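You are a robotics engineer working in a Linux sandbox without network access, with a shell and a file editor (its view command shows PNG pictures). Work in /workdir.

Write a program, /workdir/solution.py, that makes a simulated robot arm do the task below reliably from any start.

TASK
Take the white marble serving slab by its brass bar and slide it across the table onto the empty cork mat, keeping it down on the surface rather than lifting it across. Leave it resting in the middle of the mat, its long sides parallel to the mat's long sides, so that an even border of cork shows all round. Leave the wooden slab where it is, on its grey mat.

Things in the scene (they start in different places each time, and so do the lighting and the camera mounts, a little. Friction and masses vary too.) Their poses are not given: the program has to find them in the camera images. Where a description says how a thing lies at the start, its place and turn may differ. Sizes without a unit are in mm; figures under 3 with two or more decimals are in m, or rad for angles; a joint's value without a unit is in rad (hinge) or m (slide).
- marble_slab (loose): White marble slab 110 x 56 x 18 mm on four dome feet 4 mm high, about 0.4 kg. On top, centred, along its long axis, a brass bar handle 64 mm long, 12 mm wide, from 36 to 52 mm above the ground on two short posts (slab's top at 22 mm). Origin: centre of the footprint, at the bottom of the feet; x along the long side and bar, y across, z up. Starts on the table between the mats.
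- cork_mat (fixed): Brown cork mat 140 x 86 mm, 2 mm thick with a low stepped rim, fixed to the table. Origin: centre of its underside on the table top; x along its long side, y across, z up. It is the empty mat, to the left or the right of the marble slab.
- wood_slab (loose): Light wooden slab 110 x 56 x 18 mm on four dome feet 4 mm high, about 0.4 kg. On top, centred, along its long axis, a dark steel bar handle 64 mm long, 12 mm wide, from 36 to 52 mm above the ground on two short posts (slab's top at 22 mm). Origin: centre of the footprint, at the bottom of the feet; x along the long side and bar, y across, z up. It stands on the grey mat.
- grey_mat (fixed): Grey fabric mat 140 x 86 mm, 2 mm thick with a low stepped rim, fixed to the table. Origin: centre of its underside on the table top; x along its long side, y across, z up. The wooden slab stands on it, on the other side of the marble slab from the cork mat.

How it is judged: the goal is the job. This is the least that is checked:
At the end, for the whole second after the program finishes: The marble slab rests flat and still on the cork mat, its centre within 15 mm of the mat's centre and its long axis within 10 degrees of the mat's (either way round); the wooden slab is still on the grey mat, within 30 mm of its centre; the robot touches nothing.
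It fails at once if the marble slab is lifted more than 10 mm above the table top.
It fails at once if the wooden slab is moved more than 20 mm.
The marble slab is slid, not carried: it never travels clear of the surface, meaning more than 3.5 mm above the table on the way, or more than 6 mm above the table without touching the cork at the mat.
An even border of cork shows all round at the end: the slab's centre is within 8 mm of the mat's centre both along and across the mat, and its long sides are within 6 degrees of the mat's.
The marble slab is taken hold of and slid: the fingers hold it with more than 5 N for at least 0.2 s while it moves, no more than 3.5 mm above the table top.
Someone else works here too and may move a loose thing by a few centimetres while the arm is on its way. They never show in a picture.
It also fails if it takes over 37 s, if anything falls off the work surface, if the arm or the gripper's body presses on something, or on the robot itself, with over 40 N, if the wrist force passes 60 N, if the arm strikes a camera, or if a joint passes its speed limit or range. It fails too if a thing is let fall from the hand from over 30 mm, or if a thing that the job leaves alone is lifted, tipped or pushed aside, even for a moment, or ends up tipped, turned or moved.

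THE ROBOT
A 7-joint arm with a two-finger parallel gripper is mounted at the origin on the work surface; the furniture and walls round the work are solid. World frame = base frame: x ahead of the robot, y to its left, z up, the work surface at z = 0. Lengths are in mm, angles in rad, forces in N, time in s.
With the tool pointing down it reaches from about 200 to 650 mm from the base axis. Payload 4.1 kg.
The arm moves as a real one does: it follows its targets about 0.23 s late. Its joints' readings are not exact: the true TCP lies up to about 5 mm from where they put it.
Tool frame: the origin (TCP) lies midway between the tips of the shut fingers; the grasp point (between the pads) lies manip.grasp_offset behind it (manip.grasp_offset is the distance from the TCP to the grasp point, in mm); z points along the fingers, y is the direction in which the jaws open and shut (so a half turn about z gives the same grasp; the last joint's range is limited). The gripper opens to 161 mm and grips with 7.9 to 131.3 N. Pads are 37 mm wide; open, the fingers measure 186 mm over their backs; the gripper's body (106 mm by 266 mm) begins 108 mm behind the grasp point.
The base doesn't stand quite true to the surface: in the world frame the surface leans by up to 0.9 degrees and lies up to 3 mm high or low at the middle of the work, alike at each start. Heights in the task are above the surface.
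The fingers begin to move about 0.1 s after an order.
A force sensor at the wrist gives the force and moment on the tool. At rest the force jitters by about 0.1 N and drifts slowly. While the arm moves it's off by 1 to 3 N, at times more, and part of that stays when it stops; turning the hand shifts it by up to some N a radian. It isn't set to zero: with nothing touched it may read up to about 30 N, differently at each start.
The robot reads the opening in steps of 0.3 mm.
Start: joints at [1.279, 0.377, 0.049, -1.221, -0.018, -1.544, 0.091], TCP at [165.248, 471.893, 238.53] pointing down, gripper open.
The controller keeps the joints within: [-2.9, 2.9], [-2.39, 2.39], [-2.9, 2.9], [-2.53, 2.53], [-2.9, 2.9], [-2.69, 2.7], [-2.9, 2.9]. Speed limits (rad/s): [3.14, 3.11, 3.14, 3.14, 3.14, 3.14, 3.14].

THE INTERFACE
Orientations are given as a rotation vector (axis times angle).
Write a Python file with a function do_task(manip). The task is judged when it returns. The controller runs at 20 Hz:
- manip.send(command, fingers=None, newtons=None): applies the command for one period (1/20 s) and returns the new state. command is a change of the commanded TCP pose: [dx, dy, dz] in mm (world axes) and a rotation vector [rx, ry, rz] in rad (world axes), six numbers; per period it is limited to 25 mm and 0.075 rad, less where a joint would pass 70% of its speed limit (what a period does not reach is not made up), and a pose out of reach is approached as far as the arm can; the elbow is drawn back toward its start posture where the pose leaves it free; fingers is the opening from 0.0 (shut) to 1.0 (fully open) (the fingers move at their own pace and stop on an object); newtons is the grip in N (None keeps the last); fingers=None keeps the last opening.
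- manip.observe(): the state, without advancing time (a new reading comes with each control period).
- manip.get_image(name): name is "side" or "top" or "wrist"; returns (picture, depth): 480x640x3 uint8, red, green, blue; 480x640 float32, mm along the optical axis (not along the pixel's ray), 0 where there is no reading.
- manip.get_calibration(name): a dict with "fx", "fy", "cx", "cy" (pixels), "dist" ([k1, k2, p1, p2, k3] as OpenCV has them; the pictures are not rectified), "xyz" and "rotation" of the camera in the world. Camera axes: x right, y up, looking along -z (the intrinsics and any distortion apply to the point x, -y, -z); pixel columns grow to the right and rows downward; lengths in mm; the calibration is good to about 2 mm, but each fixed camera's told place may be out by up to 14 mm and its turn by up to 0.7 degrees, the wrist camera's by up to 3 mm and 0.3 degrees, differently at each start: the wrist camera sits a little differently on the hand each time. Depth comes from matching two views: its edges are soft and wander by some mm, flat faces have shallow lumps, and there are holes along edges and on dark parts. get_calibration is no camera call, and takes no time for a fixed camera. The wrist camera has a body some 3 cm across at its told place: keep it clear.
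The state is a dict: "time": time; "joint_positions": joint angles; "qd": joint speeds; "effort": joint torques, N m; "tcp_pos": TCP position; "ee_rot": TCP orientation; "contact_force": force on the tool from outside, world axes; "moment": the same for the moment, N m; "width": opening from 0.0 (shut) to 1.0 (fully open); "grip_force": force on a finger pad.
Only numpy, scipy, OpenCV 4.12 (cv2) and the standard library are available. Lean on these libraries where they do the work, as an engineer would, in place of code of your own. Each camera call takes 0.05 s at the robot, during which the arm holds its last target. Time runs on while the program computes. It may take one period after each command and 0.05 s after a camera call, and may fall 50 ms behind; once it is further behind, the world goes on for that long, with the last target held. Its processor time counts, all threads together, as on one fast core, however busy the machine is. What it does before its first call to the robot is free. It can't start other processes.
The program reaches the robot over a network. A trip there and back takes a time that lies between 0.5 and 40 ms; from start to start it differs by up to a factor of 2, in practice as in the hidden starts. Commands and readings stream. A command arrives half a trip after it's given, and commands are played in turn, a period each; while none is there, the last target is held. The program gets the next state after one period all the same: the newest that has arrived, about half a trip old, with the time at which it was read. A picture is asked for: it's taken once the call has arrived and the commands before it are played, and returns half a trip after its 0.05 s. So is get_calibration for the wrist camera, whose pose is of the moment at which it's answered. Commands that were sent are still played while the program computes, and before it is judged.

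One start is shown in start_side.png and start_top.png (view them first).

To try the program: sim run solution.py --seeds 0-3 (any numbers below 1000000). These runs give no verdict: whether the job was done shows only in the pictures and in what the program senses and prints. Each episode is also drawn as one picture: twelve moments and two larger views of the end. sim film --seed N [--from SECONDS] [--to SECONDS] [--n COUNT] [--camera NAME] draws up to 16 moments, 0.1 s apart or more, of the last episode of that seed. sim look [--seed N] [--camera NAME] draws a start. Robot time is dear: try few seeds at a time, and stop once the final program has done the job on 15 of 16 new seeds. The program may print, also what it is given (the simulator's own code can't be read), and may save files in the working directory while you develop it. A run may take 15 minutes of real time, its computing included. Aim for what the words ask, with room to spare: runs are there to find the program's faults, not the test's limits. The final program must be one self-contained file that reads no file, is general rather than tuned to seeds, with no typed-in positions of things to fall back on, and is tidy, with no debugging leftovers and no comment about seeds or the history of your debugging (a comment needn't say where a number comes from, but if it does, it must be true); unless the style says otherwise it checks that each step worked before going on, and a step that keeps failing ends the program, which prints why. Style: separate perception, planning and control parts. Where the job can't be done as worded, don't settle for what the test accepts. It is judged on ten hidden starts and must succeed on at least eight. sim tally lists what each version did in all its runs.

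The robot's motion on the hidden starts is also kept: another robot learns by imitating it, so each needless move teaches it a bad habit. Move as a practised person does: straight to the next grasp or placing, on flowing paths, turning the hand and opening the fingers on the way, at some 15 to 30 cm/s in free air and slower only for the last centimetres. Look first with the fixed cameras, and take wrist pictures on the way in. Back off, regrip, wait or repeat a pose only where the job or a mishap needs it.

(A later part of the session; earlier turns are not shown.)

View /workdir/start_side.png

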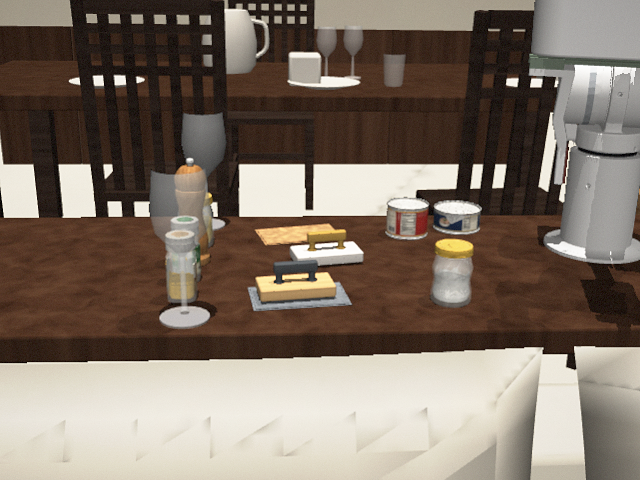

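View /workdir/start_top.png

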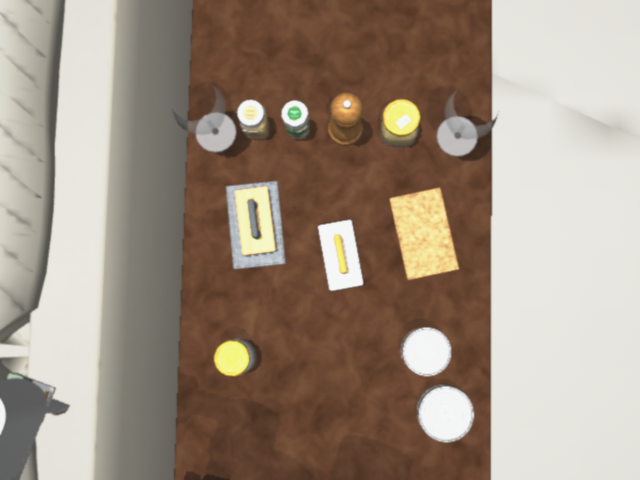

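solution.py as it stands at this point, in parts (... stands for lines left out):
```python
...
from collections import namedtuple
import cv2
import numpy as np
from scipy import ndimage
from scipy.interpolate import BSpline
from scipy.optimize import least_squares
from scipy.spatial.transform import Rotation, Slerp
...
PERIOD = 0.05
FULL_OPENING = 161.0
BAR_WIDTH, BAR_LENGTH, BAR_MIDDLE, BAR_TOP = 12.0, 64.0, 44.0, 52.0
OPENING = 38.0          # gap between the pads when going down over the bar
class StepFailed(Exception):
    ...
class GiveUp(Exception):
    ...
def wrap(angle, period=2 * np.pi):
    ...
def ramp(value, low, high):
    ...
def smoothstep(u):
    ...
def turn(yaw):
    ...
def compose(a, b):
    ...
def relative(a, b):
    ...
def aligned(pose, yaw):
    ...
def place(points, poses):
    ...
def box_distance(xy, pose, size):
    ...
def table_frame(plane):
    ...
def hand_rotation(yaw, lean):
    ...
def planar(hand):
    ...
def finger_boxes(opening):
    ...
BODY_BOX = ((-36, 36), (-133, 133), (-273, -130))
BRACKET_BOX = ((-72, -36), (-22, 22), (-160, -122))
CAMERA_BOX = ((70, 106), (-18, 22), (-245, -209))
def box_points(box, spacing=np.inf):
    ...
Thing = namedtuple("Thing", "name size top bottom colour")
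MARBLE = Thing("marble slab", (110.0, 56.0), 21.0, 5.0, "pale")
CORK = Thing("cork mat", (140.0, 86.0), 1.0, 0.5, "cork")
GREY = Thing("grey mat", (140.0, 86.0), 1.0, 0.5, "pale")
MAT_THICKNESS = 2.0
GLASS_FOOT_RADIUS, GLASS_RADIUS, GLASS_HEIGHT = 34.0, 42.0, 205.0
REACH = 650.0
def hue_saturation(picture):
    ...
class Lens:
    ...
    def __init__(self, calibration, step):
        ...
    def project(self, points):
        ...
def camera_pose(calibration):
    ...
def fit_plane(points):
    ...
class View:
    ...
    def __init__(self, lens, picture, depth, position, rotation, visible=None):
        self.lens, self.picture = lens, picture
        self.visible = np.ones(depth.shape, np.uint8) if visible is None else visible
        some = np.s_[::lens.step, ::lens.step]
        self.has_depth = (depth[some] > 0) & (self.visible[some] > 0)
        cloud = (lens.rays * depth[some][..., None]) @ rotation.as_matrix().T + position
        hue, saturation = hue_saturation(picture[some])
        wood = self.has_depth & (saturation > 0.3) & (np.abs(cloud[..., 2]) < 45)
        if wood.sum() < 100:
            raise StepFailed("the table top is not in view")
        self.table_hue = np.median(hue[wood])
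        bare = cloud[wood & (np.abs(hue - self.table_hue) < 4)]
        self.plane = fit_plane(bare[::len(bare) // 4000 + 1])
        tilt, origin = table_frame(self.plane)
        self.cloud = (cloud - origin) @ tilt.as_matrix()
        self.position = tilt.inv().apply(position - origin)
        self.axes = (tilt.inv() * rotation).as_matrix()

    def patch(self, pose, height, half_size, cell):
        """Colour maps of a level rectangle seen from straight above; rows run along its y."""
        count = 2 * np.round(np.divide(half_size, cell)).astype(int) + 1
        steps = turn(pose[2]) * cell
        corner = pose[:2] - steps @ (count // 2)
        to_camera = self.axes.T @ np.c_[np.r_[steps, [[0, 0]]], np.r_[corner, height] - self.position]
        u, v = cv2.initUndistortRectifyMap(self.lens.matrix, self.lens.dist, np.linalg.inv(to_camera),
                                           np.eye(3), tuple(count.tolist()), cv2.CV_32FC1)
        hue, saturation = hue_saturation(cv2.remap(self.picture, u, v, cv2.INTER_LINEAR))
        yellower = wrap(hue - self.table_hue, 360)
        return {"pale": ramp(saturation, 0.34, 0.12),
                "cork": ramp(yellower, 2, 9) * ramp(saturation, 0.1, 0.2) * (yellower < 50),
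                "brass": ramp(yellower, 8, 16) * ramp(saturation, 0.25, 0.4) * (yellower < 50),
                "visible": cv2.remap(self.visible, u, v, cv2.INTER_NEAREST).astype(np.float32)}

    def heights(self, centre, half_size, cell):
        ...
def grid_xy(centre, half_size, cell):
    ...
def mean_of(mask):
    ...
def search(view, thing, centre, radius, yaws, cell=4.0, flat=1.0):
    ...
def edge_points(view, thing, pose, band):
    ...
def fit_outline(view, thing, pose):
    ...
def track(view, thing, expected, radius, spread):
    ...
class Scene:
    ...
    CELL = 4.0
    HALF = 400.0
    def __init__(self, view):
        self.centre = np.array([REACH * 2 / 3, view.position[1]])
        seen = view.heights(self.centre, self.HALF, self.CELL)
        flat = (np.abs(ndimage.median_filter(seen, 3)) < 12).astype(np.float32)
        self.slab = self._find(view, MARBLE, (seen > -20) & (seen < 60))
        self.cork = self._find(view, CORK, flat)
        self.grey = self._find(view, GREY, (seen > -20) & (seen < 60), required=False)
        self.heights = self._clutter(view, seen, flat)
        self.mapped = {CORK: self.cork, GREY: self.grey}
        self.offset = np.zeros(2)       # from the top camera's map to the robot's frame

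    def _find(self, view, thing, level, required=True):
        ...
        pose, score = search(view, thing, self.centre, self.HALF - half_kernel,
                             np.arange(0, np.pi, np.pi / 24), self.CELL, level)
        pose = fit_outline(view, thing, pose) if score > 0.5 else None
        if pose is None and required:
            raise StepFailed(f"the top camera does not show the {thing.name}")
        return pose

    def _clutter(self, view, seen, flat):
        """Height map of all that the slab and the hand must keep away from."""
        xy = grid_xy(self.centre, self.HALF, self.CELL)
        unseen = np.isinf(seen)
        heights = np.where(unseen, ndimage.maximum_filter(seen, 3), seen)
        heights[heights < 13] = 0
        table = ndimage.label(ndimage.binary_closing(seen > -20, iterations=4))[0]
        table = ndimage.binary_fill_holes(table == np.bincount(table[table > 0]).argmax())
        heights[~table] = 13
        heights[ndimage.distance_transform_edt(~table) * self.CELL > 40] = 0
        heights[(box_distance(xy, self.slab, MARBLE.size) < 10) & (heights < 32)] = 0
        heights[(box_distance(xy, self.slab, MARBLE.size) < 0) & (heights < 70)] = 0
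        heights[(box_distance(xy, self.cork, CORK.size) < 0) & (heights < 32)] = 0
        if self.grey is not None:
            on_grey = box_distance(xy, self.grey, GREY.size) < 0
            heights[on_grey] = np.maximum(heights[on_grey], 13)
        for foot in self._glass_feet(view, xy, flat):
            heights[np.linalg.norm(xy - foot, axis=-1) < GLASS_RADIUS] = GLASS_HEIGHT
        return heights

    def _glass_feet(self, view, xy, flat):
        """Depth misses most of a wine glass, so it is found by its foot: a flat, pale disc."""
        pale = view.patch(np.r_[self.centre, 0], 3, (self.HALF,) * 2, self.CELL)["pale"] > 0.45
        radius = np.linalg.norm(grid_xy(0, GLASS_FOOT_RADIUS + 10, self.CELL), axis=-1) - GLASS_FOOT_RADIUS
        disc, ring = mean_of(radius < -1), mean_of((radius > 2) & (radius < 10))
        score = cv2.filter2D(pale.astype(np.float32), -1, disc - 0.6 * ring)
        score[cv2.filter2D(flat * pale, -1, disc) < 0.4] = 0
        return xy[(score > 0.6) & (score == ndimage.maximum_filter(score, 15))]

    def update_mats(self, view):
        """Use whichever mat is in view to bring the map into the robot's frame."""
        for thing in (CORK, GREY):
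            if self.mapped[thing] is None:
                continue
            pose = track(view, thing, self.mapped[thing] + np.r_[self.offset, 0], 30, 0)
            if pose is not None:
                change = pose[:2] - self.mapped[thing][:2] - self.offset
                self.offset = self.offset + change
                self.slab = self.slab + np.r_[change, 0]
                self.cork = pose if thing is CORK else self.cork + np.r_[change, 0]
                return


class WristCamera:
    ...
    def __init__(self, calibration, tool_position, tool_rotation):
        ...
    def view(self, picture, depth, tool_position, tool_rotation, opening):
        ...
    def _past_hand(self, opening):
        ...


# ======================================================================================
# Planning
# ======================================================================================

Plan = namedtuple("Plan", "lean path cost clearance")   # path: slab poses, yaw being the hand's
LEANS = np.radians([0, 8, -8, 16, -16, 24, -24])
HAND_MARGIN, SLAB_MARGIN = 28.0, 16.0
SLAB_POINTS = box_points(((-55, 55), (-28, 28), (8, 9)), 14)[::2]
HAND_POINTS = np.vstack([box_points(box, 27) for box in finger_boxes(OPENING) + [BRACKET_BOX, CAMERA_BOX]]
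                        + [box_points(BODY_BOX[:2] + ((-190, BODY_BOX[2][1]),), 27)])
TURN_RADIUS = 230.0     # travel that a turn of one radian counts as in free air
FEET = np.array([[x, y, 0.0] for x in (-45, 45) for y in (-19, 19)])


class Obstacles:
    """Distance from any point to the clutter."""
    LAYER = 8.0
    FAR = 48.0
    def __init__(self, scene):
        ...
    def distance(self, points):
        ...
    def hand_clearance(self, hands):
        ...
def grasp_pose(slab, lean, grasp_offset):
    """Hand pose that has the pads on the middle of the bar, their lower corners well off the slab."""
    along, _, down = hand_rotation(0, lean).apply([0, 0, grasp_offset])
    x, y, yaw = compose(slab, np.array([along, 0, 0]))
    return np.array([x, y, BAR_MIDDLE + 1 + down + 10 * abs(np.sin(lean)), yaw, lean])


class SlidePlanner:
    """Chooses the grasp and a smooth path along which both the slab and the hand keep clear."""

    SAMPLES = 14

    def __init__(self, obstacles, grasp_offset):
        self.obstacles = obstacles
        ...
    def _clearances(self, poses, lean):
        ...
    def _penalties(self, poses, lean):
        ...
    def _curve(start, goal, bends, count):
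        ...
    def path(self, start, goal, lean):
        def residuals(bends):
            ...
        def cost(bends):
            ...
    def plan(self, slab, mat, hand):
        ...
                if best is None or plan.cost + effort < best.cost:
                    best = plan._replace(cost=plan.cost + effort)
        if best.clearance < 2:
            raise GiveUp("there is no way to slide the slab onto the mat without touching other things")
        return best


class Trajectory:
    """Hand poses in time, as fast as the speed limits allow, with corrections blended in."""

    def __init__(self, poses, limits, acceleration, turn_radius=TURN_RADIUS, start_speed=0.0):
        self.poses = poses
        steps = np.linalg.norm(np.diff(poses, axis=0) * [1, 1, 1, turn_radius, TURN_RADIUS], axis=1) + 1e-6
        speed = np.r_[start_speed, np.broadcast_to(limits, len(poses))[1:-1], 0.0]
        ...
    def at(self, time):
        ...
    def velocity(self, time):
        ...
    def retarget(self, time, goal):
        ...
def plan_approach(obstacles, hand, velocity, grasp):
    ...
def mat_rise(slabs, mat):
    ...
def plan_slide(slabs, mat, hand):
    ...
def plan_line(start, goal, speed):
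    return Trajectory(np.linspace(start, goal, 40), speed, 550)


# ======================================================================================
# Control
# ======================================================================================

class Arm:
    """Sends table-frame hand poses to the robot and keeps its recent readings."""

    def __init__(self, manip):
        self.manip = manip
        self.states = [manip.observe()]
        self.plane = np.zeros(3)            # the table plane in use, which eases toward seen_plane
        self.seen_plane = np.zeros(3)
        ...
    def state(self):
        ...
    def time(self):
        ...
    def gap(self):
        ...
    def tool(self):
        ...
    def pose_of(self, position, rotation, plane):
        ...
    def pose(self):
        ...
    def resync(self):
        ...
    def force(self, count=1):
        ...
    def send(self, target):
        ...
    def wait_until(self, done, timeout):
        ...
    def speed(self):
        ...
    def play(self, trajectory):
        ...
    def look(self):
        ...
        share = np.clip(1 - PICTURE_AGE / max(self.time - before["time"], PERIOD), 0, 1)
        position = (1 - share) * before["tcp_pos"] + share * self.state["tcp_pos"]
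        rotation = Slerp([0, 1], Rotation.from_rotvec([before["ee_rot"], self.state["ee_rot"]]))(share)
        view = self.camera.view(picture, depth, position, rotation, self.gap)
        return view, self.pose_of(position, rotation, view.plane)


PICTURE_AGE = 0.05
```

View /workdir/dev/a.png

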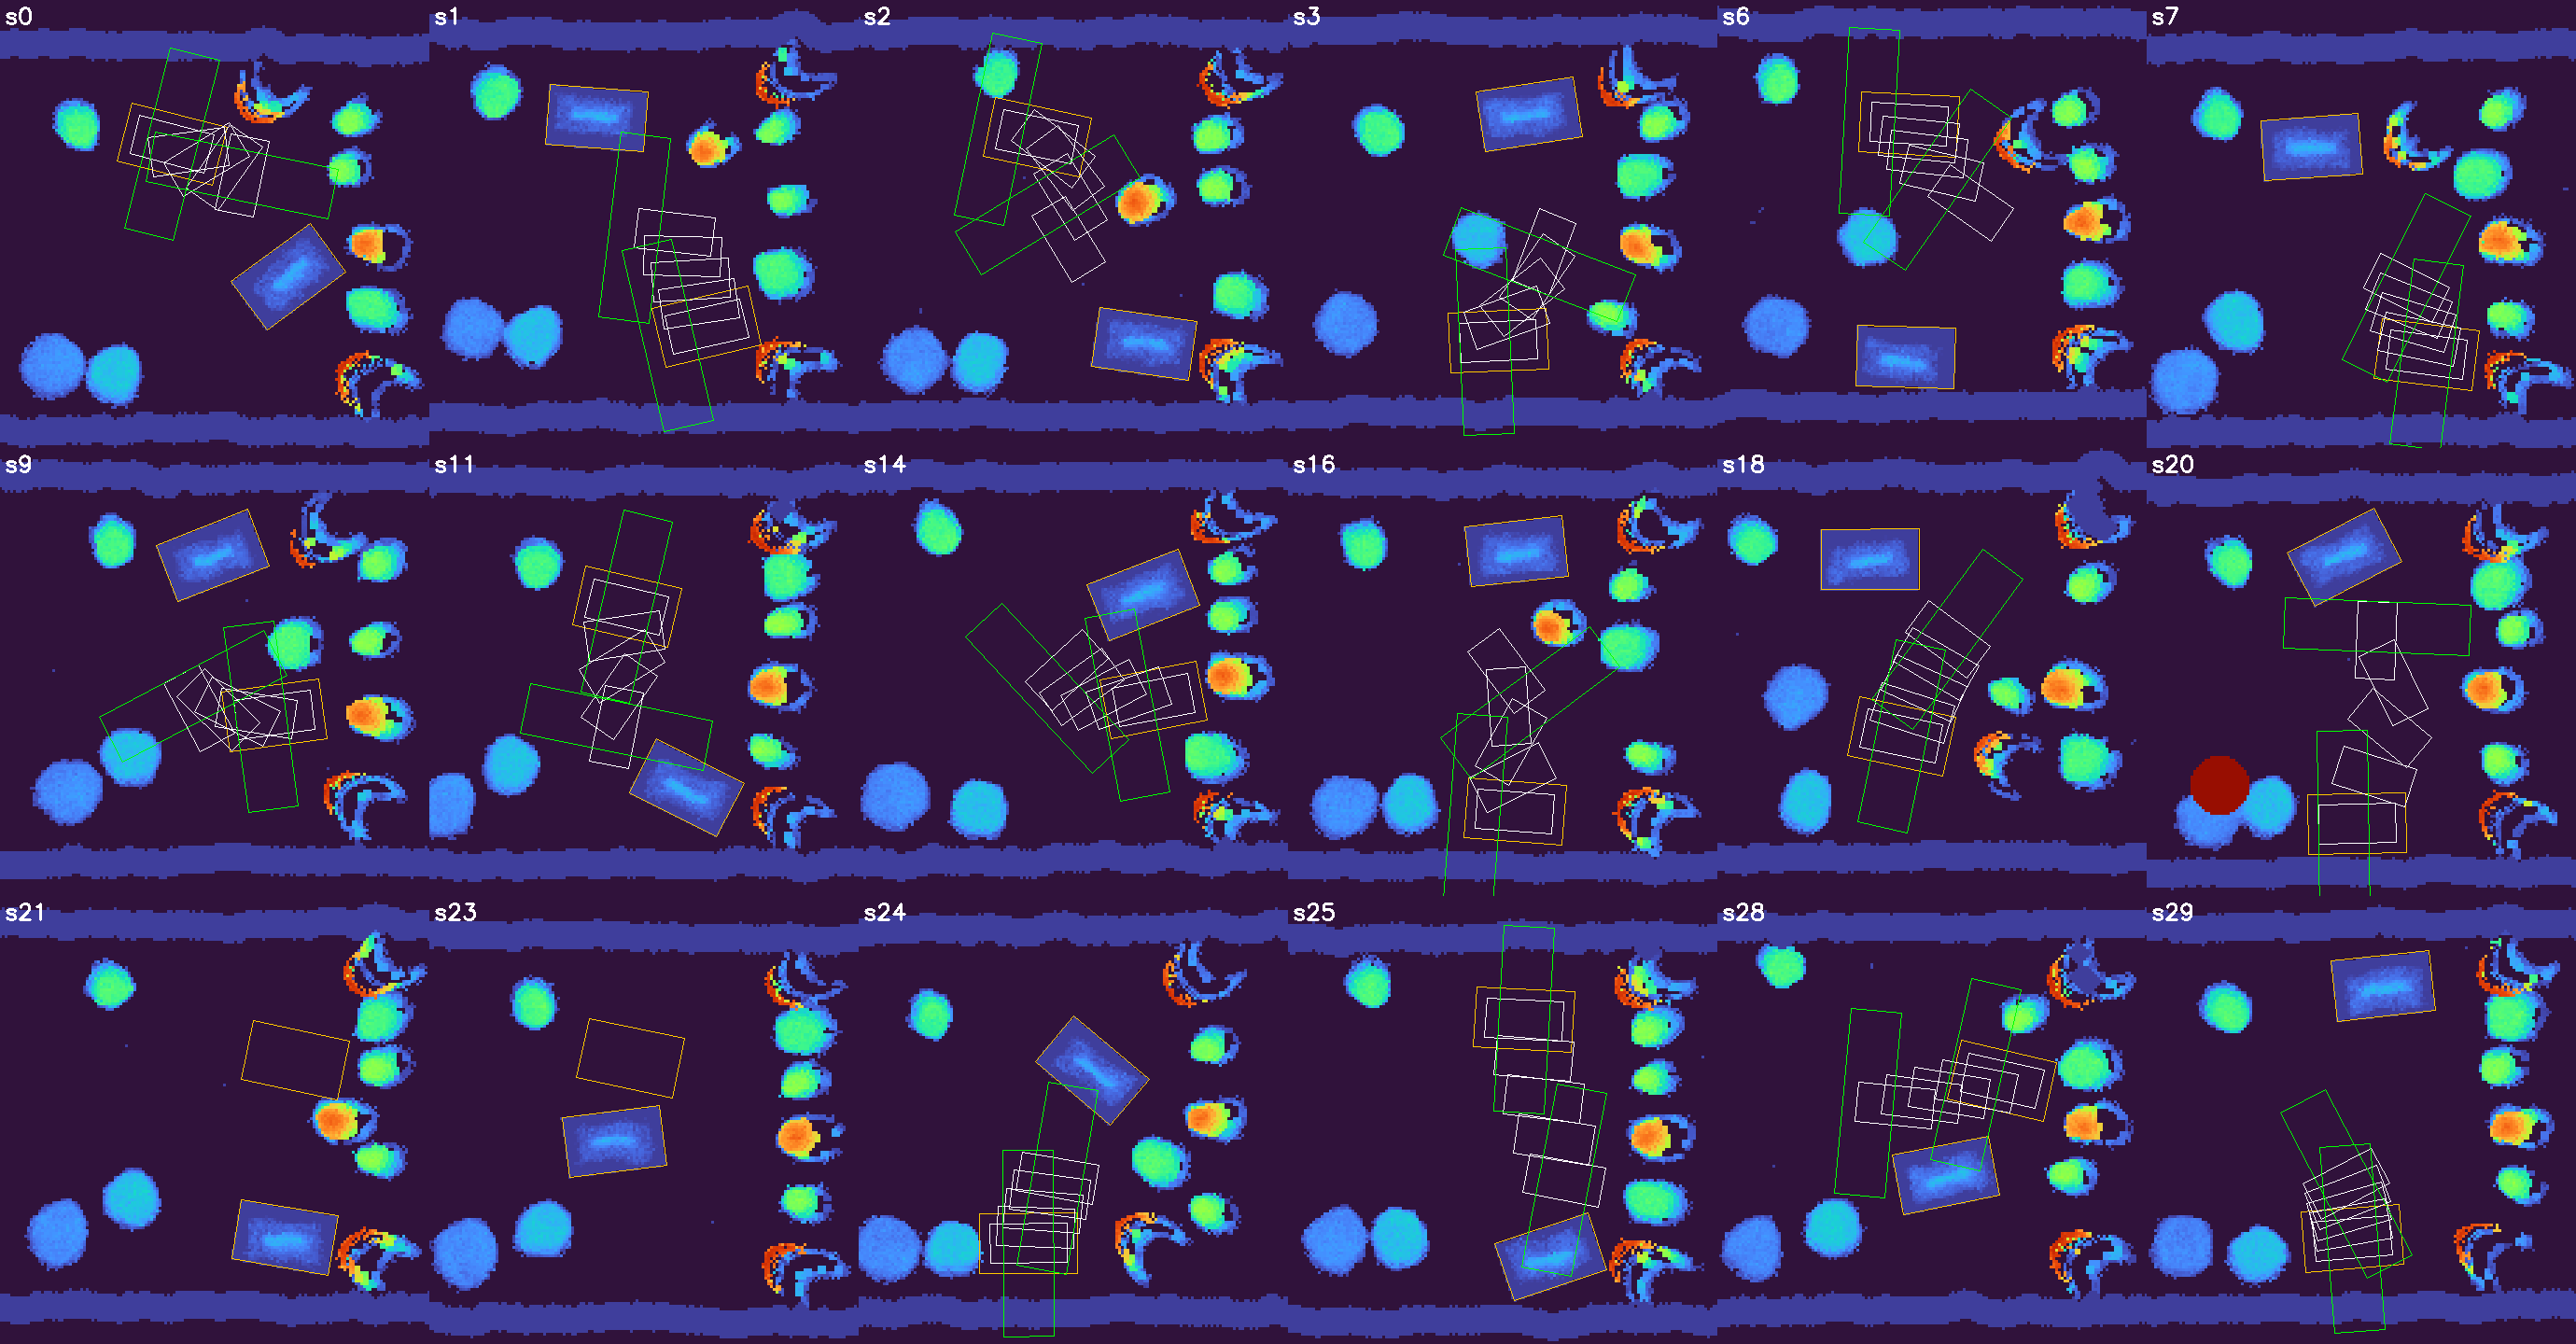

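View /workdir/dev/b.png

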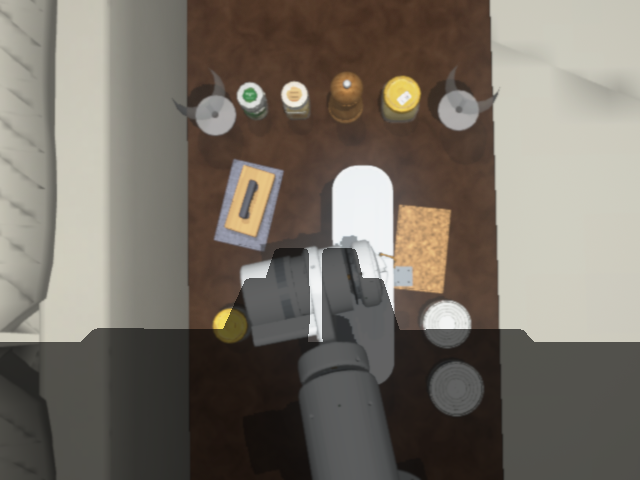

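```bash
cd /workdir; cat > dev/e1.py <<'E'
s=open('solution.py').read()
def rep(a,b):
    global s
    assert s.count(a)==1,(s.count(a),a)
    s=s.replace(a,b)
def between(a,b,new):
    global s
    i=s.index(a);j=s.index(b,i) if b else len(s)
    s=s[:i]+new+s[j:]
rep('''        self.position = tilt.inv().apply(position - origin)
''','''        self.level = (self.has_depth & (np.abs(self.cloud[..., 2]) < 12)).astype(np.float32)
        self.position = tilt.inv().apply(position - origin)
''')
rep('''                "visible": cv2''','''                "level": cv2.remap(self.level, u / self.lens.step, v / self.lens.step, cv2.INTER_LINEAR),
                "visible": cv2''')
rep('''        flat = (np.abs(ndimage.median_filter(seen, 3)) < 12).astype(np.float32)
        self.slab = self._find(view, MARBLE, (seen > -20) & (seen < 60))
        self.cork = self._find(view, CORK, flat)
        self.grey = self._find(view, GREY, (seen > -20) & (seen < 60), required=False)
        self.heights = self._clutter(view, seen, flat)
''','''        filled = ndimage.median_filter(seen, 3)
        low = (filled > -20) & (filled < 60)
        self.slab = self._find(view, MARBLE, low)
        self.cork = self._find(view, CORK, np.abs(filled) < 12)
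        self.grey = self._find(view, GREY, low, required=False)
        self.heights = self._clutter(view, seen)
''')
rep("def _clutter(self, view, seen, flat)","def _clutter(self, view, seen)")
rep("heights[heights < 13] = 0","heights[(heights < 13) | (ndimage.uniform_filter((heights >= 13) * 1.0, 3) < 0.3)] = 0")
rep("self._glass_feet(view, xy, flat)","self._glass_feet(view, xy)")
between("    def _glass_feet","    def update_mats",'''    def _glass_feet(self, view, xy):
        """Depth misses most of a wine glass, so it is found by its foot: a flat, pale disc."""
        maps = view.patch(np.r_[self.centre, 0], 3, (self.HALF,) * 2, self.CELL)
        pale = (maps["pale"] > 0.45).astype(np.float32)
        radius = np.linalg.norm(grid_xy(0, GLASS_FOOT_RADIUS + 10, self.CELL), axis=-1) - GLASS_FOOT_RADIUS
        disc, ring = mean_of(radius < -1), mean_of((radius > 2) & (radius < 10))
        score = cv2.filter2D(pale, -1, disc - 0.6 * ring)
        peaks = (score > 0.62) & (score == ndimage.maximum_filter(score, 15))
        return xy[peaks & (cv2.filter2D(maps["level"] * pale, -1, disc) > 0.25)]

''')
rep("[0, 8, -8, 16, -16, 24, -24]","[0, 10, -10, 20, -20, 30, -30]")
between("class SlidePlanner","class Trajectory",'''def underside(points, cell=16.0):
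    """The lowest of the points over each cell: all that can meet things standing on the table."""
    points = points[np.argsort(points[:, 2])]
    return points[np.unique(np.round(points[:, :2] / cell), axis=0, return_index=True)[1]]


class SlidePlanner:
    """Chooses the grasp and a smooth path along which both the slab and the hand keep clear."""

    BASIS = BSpline([0, 0, 0, 0, 0.5, 1, 1, 1, 1], np.eye(5), 3)
    CHECKS = np.linspace(0, 1, 18)[1:-1]

    def __init__(self, obstacles, grasp_offset):
        self.obstacles = obstacles
        self.hands, self.wrists = {}, {}
        for lean in LEANS:
            origin = grasp_pose(np.zeros(3), lean, grasp_offset)[:3]
            axes = hand_rotation(0, lean)
            self.hands[lean] = underside(axes.apply(HAND_POINTS) + origin)
            self.wrists[lean] = axes.apply([[0, 0, -WRIST_LENGTH]]) + origin

    def _clearances(self, poses, lean):
        return (self.obstacles.distance(place(self.hands[lean], poses)).min(axis=1),
                self.obstacles.distance(place(SLAB_POINTS, poses)).min(axis=1))

    def _penalties(self, poses, lean):
        """Per pose, residuals for nearing the clutter or the ends of the arm's reach and turn."""
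        hand, slab = self._clearances(poses, lean)
        wrist = np.linalg.norm(place(self.wrists[lean], poses)[:, 0, :2], axis=1)
        twist = np.abs(poses[:, 2] - np.arctan2(poses[:, 1], poses[:, 0]))
        return np.maximum(0, np.c_[HAND_MARGIN - hand, 4 * (12 - hand), SLAB_MARGIN - slab, 5 * (7 - slab),
                                   (wrist - REACH + 10) / 2, (250 - wrist) / 4, 100 * (twist - 2.4)])

    def _curves(self, start, goal, bends, along):
        """Splines off the straight line by bends: three control points of (x, y, 100 yaw) each."""
        offsets = self.BASIS(along)[:, 1:4] @ (bends.reshape(-1, 3, 3) / [1, 1, 100])
        return start + along[:, None] * (goal - start) + offsets

    def path(self, start, goal, lean):
        def residuals(bends):
            poses = self._curves(start, goal, bends, self.CHECKS)
            penalties = self._penalties(poses.reshape(-1, 3), lean).reshape(len(poses), -1)
            kinks = np.diff(bends.reshape(-1, 3, 3), axis=1, prepend=0, append=0).reshape(len(poses), -1)
            return np.c_[0.07 * kinks, 0.5 * penalties]

        def jacobian(bends):
            return (residuals(bends + 3 * np.eye(9)) - residuals(bends - 3 * np.eye(9))).T / 6

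        bends = np.zeros(9)
        if np.sum(residuals(bends) ** 2) > 10:
            aside = turn(np.pi / 2) @ (goal - start)[:2] / max(np.linalg.norm((goal - start)[:2]), 1)
            guesses = np.array([np.outer(shape, np.r_[aside * far, early]).ravel()
                                for far in (0, 40, -40, 90, -90, 150, -150, 220, -220)
                                for early in (0, 40, -40) for shape in ([0.6, 1, 0.6], [1, 1, 1])])
            guess = guesses[np.argmin(np.sum(residuals(guesses) ** 2, axis=1))]
            step = least_squares(lambda step: residuals(guess + step)[0], np.zeros(9),
                                 lambda step: jacobian(guess + step), x_scale=30, ftol=0.03, max_nfev=12)
            bends = guess + step.x
        poses = self._curves(start, goal, bends, np.linspace(0, 1, 81))[0]
        hand, slab = self._clearances(poses[::2], lean)
        # The slab's start and goal are given, however near they lie to other things.
        slab_gain = slab.min() - min(slab[0] - 5, slab[-1] - 5, 0)
        return Plan(lean, poses, np.sum(residuals(bends) ** 2), min(hand.min(), slab_gain))

    def revise(self, plan, slab, mat):
        """A plan with the same grasp and turn as plan, for the things' newer poses."""
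        return self.path(aligned(slab, plan.path[0, 2]), aligned(mat, plan.path[-1, 2]), plan.lean)

    def plan(self, slab, mat, hand):
        """The cheapest way to take the slab from the hand's present pose and slide it home."""
        options = []
        for lean in LEANS:
            for start_yaw in aligned(slab, 0)[2] + np.array([0, -np.pi, np.pi]):
                start = np.r_[slab[:2], start_yaw]
                nearest = aligned(mat, start_yaw)
                further = nearest - [0, 0, np.copysign(np.pi, nearest[2] - start_yaw)]
                for goal in (nearest, further):
                    effort = (20 * abs(start_yaw - hand[3]) + 15 * abs(goal[2]) + 90 * (goal[2] - start_yaw) ** 2
                              + 200 * abs(lean) + 60 * abs(lean - hand[4])
                              + np.sum(self._penalties(np.array([start, goal]), lean) ** 2))
                    options.append((effort, start, goal, lean))
        best = None
        for effort, start, goal, lean in sorted(options, key=lambda option: option[0])[:12]:
            if best is not None and effort >= best.cost:
                break
            plan = self.path(start, goal, lean)
            if plan.clearance > LEAST_CLEARANCE and (best is None or plan.cost + effort < best.cost):
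                best = plan._replace(cost=plan.cost + effort)
        if best is None:
            raise GiveUp("there is no way to slide the slab onto the mat without touching other things")
        return best


''')
rep("HAND_MARGIN, SLAB_MARGIN = 28.0, 16.0","HAND_MARGIN, SLAB_MARGIN, LEAST_CLEARANCE = 28.0, 16.0, 2.0\nWRIST_LENGTH = 450.0    # from the finger tips back to the wrist joint")
rep('''HAND_POINTS = np.vstack([box_points(box, 27) for box in finger_boxes(OPENING) + [BRACKET_BOX, CAMERA_BOX]]
                        + [box_points(BODY_BOX[:2] + ((-190, BODY_BOX[2][1]),), 27)])''','''HAND_POINTS = np.vstack([box_points(box, 27)
                         for box in finger_boxes(OPENING) + [BODY_BOX, BRACKET_BOX, CAMERA_BOX]])''')
rep('''class Arm:
    """Sends''','''PICTURE_AGE = 0.057     # how much older a picture is than the reading that comes with it
PICTURE_PAUSE = 0.08    # how long the commands stop for a picture
PRESS = 3.0             # force with which the slab is kept down while it slides
SLIDE_FORCE_LIMIT, BUMP_FORCE = 35.0, 12.0


class Arm:
    """Sends''')
between("\n\nPICTURE_AGE = 0.05\n",None,'''

class Job:
    """The steps of the job, each checked before the next."""

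    def __init__(self, manip):
        self.manip = manip
        self.scene = self.survey()
        self.obstacles = Obstacles(self.scene)
        self.planner = SlidePlanner(self.obstacles, manip.grasp_offset)
        self.arm = Arm(manip)
        self.plan = None
        self.hold = None        # the slab's pose in the hand
        self.zero = None        # the force reading with nothing touched
        self.give = 0.0         # height given or taken to keep the slab pressed down lightly

    def survey(self):
        calibration = self.manip.get_calibration("top")
        lens = Lens(calibration, 2)
        for _ in range(3):
            try:
                return Scene(View(lens, *self.manip.get_image("top"), *camera_pose(calibration)))
            except StepFailed as failure:
                reason = failure
        raise GiveUp(reason)

    def grasp(self):
        slab = aligned(self.scene.slab, self.plan.path[0, 2])
        return grasp_pose(slab, self.plan.lean, self.manip.grasp_offset)

    def sight_slab(self, radius):
        """Update the scene from a wrist picture; False if it does not show the slab."""
        view, _ = self.arm.look()
        self.arm.seen_plane = view.plane
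        self.scene.update_mats(view)
        slab = track(view, MARBLE, self.scene.slab, radius, 0.5)
        if slab is not None:
            self.scene.slab = slab
        DBG('sight', self.arm.time, self.arm.pose(), slab, self.scene.cork, self.scene.offset, np.degrees(view.plane[:2]), view.plane @ [450, 60, 1])
        return slab is not None

    def replan_if_moved(self):
        """Plan afresh if the slab no longer lies where it did among the other things."""
        moved = aligned(self.scene.slab, self.plan.path[0, 2]) - self.plan.path[0]
        moved[:2] -= self.scene.offset - self.planned_offset
        if np.linalg.norm(moved[:2]) < 10 and abs(moved[2]) < 0.1:
            return False
        plan = self.planner.revise(self.plan, self.scene.slab, self.scene.cork)
        if plan.clearance < min(self.plan.clearance - 3, 12):
            plan = self.planner.plan(self.scene.slab, self.scene.cork, self.arm.target)
        self.plan, self.planned_offset = plan, self.scene.offset
        DBG('replan', self.arm.time, moved, plan.lean, plan.clearance)
        return True

    def reach(self):
        """Sweep over to the bar and down round it, steering by wrist pictures on the way."""
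        arm = self.arm
        self.plan = self.planner.plan(self.scene.slab, self.scene.cork, arm.target)
        self.planned_offset = self.scene.offset
        DBG('plan', self.plan.lean, self.plan.clearance, self.plan.path[[0, -1]])
        trajectory = plan_approach(self.obstacles, arm.target, np.zeros(5), self.grasp())
        time, next_look = 0.0, 0.0
        while time < trajectory.duration:
            to_go = trajectory.goal - arm.pose()
            look = arm.time >= next_look and np.linalg.norm(to_go[:2]) < 170 and to_go[2] < -45
            # The commands run a little ahead on either side of a picture, so that the arm flows on.
            time += PERIOD + look * PICTURE_PAUSE / 2
            arm.send(trajectory.at(time))
            if np.linalg.norm(arm.force() - arm.force(12)) > BUMP_FORCE:
                raise StepFailed("the hand met something on its way to the bar")
            if look:
                self.sight_slab(70)
                if self.replan_if_moved() and np.linalg.norm(to_go[:2]) < 170:
                    trajectory = plan_approach(self.obstacles, arm.target, trajectory.velocity(time), self.grasp())
                    time = 0.0
                else:
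                    trajectory.retarget(time, self.grasp())
                time += PICTURE_PAUSE / 2
                next_look = arm.time + 0.35
        arm.send(trajectory.goal)
        if not arm.wait_until(lambda: np.linalg.norm((arm.pose() - arm.target)[:3]) < 2.5, 1.0):
            raise StepFailed("the hand did not arrive at the bar")

    def sight_held(self, hold):
        """From a wrist picture: the slab's pose in the hand, and the view."""
        view, hand = self.arm.look()
        slab = track(view, MARBLE, compose(planar(hand), hold), 10, 0)
        if slab is None:
            raise StepFailed("the slab is not seen at the fingers")
        self.scene.slab = slab
        return relative(planar(hand), slab), view

    def take_hold(self):
        arm = self.arm
        expected = relative(planar(self.grasp()), aligned(self.scene.slab, arm.target[3]))
        self.hold, view = self.sight_held(expected)
        DBG('hold', arm.time, self.hold, expected, np.degrees(view.plane[:2]), view.plane @ [450, 60, 1], arm.plane @ [450, 60, 1])
        if abs(self.hold[1]) > 5 or abs(self.hold[0] - expected[0]) > 10 or abs(self.hold[2]) > 0.1:
            raise StepFailed("the bar is not squarely between the fingers")
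        arm.opening = 0.0
        arm.send(arm.target)
        self.scene.update_mats(view)
        arm.send(arm.target)
        self.zero = arm.force(2)
        self.hold[1:] = 0       # the closing jaws centre the bar and square it up
        self.plan = self.planner.revise(self.plan, compose(planar(arm.target), self.hold), self.scene.cork)
        if self.plan.clearance < LEAST_CLEARANCE - 2:
            raise StepFailed("the way to the mat is too narrow with this grasp")
        if not arm.wait_until(self.holding, 1.5):
            raise StepFailed(f"the fingers did not grip the bar (gap {arm.gap:.1f} mm)")

    def holding(self):
        return self.arm.state["grip_force"] > 0.5 * self.arm.grip and abs(self.arm.gap - BAR_WIDTH) < 4

    def press_along(self, pose):
        """One period of sliding, the height yielding so that the feet stay lightly on the surface."""
        force = self.arm.force() - self.zero
        if np.linalg.norm(force) > SLIDE_FORCE_LIMIT:
            raise StepFailed("the slab is stuck")
        if self.arm.state["grip_force"] < 5 or self.arm.gap < BAR_WIDTH - 4:
            raise StepFailed("the bar slipped from the fingers")
        self.give = np.clip(self.give + np.clip(0.012 * (force[2] - PRESS), -0.15, 0.3), -4, 3)
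        self.arm.send(pose + [0, 0, self.give, 0, 0])
        DBG('s', self.arm.time, self.arm.pose(), pose[2], self.give, force, self.arm.state['grip_force'], self.arm.gap)

    def sight_home(self):
        """The planar hand pose that centres the slab on the mat, and how far off the slab is."""
        self.hold, view = self.sight_held(self.hold)
        self.scene.update_mats(view)
        mat = aligned(self.scene.cork, self.scene.slab[2])
        error = relative(mat, self.scene.slab)
        DBG('home', self.arm.time, self.hold, mat, error, track(view, CORK, mat, 10, 0) is not None)
        return compose(mat, relative(self.hold, np.zeros(3))), error

    def slide(self):
        arm = self.arm
        self.give = 0.0
        trajectory = plan_slide(self.plan.path, self.scene.cork, arm.target)
        time, looked = 0.0, False
        while time < trajectory.duration:
            time += PERIOD
            self.press_along(trajectory.at(time))
            if not looked and trajectory.duration - time < 0.45:
                home, _ = self.sight_home()
                trajectory.retarget(time, with_planar(trajectory.goal, home))
                time, looked = time + PICTURE_PAUSE / 2, True
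        goal = trajectory.goal
        for _ in range(4):
            for _ in range(20):
                self.press_along(goal)
                if arm.speed() < 5:
                    break
            home, error = self.sight_home()
            if centred(error, 2.5, 2):
                return
            nudge = plan_line(goal, with_planar(goal, planar(goal) + home - planar(arm.pose())), 40)
            for time in np.arange(PERIOD, nudge.duration + 4 * PERIOD, PERIOD):
                self.press_along(nudge.at(time))
            goal = nudge.goal
        raise StepFailed("the slab would not settle in the middle of the mat")

    def let_go(self):
        """Open the fingers and rise straight off the bar."""
        arm = self.arm
        arm.opening = max(OPENING, arm.opening)
        if not arm.wait_until(lambda: arm.gap > BAR_WIDTH + 10, 1.5):
            raise GiveUp("the fingers do not open")
        arm.play(plan_line(arm.target, arm.target + [0, 0, 85, 0, 0], 200))
        arm.wait_until(lambda: arm.speed() < 40, 1.0)

    def confirm(self):
        if not self.sight_slab(70):
            raise StepFailed("the slab is not seen after letting go")
        error = relative(aligned(self.scene.cork, self.scene.slab[2]), self.scene.slab)
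        report = (f"the slab lies {error[0]:+.1f} mm along, {error[1]:+.1f} mm across and "
                  f"{np.degrees(error[2]):+.1f} degrees off the middle of the mat")
        if not centred(error, 5, 4):
            raise StepFailed(report)
        return report

    def run(self):
        for _ in range(3):
            try:
                self.reach()
                self.take_hold()
                self.slide()
            except StepFailed as failure:
                print(f"Backing off: {failure}.")
                self.let_go()
                self.arm.wait_until(lambda: self.arm.speed() < 2, 1.0)
                self.arm.resync()
                self.sight_slab(70)
                continue
            self.let_go()
            try:
                return self.confirm()
            except StepFailed as failure:
                print(f"Not done yet: {failure}.")
        raise GiveUp("three tries have failed")


def with_planar(hand, pose):
    return np.r_[pose[:2], hand[2], pose[2], hand[4]]


def centred(error, millimetres, degrees):
    return np.abs(error[:2]).max() < millimetres and abs(error[2]) < np.radians(degrees)


def DBG(*a):
    print(*[np.round(x, 2) if isinstance(x, (float, np.ndarray)) else x for x in a])


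def do_task(manip):
    np.set_printoptions(suppress=True, linewidth=200)
    try:
        print(f"Done: {Job(manip).run()}.")
    except (GiveUp, StepFailed) as reason:
        print(f"Stopped: {reason}.")
''')
open('solution.py','w').write(s)
E
python3 dev/e1.py; OMP_NUM_THREADS=1 OPENBLAS_NUM_THREADS=1 python3 dev/t.py | cut -d']' -f3-
```

View /workdir/dev/a.png

```text
 True lean 0.0 yaw [ 78. -14.] cost 242 hand 31.0 slab [19. 45.] 18.0 T 3.3 238.0 [0.02 0.1  0.04 0.01 0.01]
 True lean -20.0 yaw [-7. 13.] cost 134 hand 26.0 slab [48. 19.] 19.0 T 3.7 238.0 [0.01 0.1  0.03 0.06 0.01]
 True lean -30.0 yaw [-59. -12.] cost 448 hand 17.0 slab [48. 18.] 18.0 T 4.3 238.0 [0.01 0.1  0.03 0.01 0.01]
 True lean -10.0 yaw [69.  3.] cost 226 hand 22.0 slab [22. 47.] 21.0 T 3.6 238.0 [0.01 0.1  0.03 0.06 0.01]
dev/d/s6.pkl there is no way to slide the slab onto the mat without touching other things
 True lean 0.0 yaw [-27.  -7.] cost 46 hand 28.0 slab [48. 26.] 26.0 T 4.1 238.0 [0.01 0.1  0.03 0.04 0.01]
 True lean -10.0 yaw [-62.   8.] cost 227 hand 30.0 slab [42. 29.] 29.0 T 4.3 238.0 [0.01 0.1  0.03 0.01 0.01]
 True lean 0.0 yaw [ 78. -13.] cost 237 hand 28.0 slab [17. 46.] 17.0 T 3.5 238.0 [0.01 0.1  0.03 0.01 0.01]
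 True lean -10.0 yaw [43. 11.] cost 132 hand 21.0 slab [17. 23.] 15.0 T 3.3 238.0 [0.01 0.1  0.03 0.1  0.01]
 True lean -30.0 yaw [127.  -4.] cost 674 hand 21.0 slab [32. 25.] 25.0 T 3.5 238.0 [0.01 0.1  0.03 0.05 0.01]
 True lean 0.0 yaw [-36. -12.] cost 57 hand 34.0 slab [21. 47.] 21.0 T 3.9 238.0 [0.01 0.1  0.03 0.01 0.01]
 True lean -10.0 yaw [-92.   1.] cost 471 hand 22.0 slab [ 8. 18.] 8.0 T 4.5 238.0 [0.01 0.1  0.03 0.13 0.01]
 True lean -20.0 yaw [-16. -12.] cost 133 hand 31.0 slab [42. 14.] 14.0 T 3.9 238.0 [0.01 0.1  0.03 0.05 0.01]
dev/d/s23.pkl there is no way to slide the slab onto the mat without touching other things
 True lean 0.0 yaw [-10.   0.] cost 87 hand 34.0 slab [41.  9.] 9.0 T 3.8 238.0 [0.01 0.1  0.03 0.01 0.01]
 True lean 0.0 yaw [-11.  -3.] cost 77 hand 23.0 slab [11. 48.] 11.0 T 4.1 238.0 [0.01 0.1  0.03 0.01 0.01]
 True lean -20.0 yaw [ -5. -13.] cost 122 hand 33.0 slab [25. 21.] 21.0 T 3.5 238.0 [0.01 0.1  0.03 0.01 0.01]
 True lean 0.0 yaw [28.  5.] cost 31 hand 46.0 slab [48. 33.] 33.0 T 3.6 238.0 [0.01 0.1  0.03 0.01 0.01]
```

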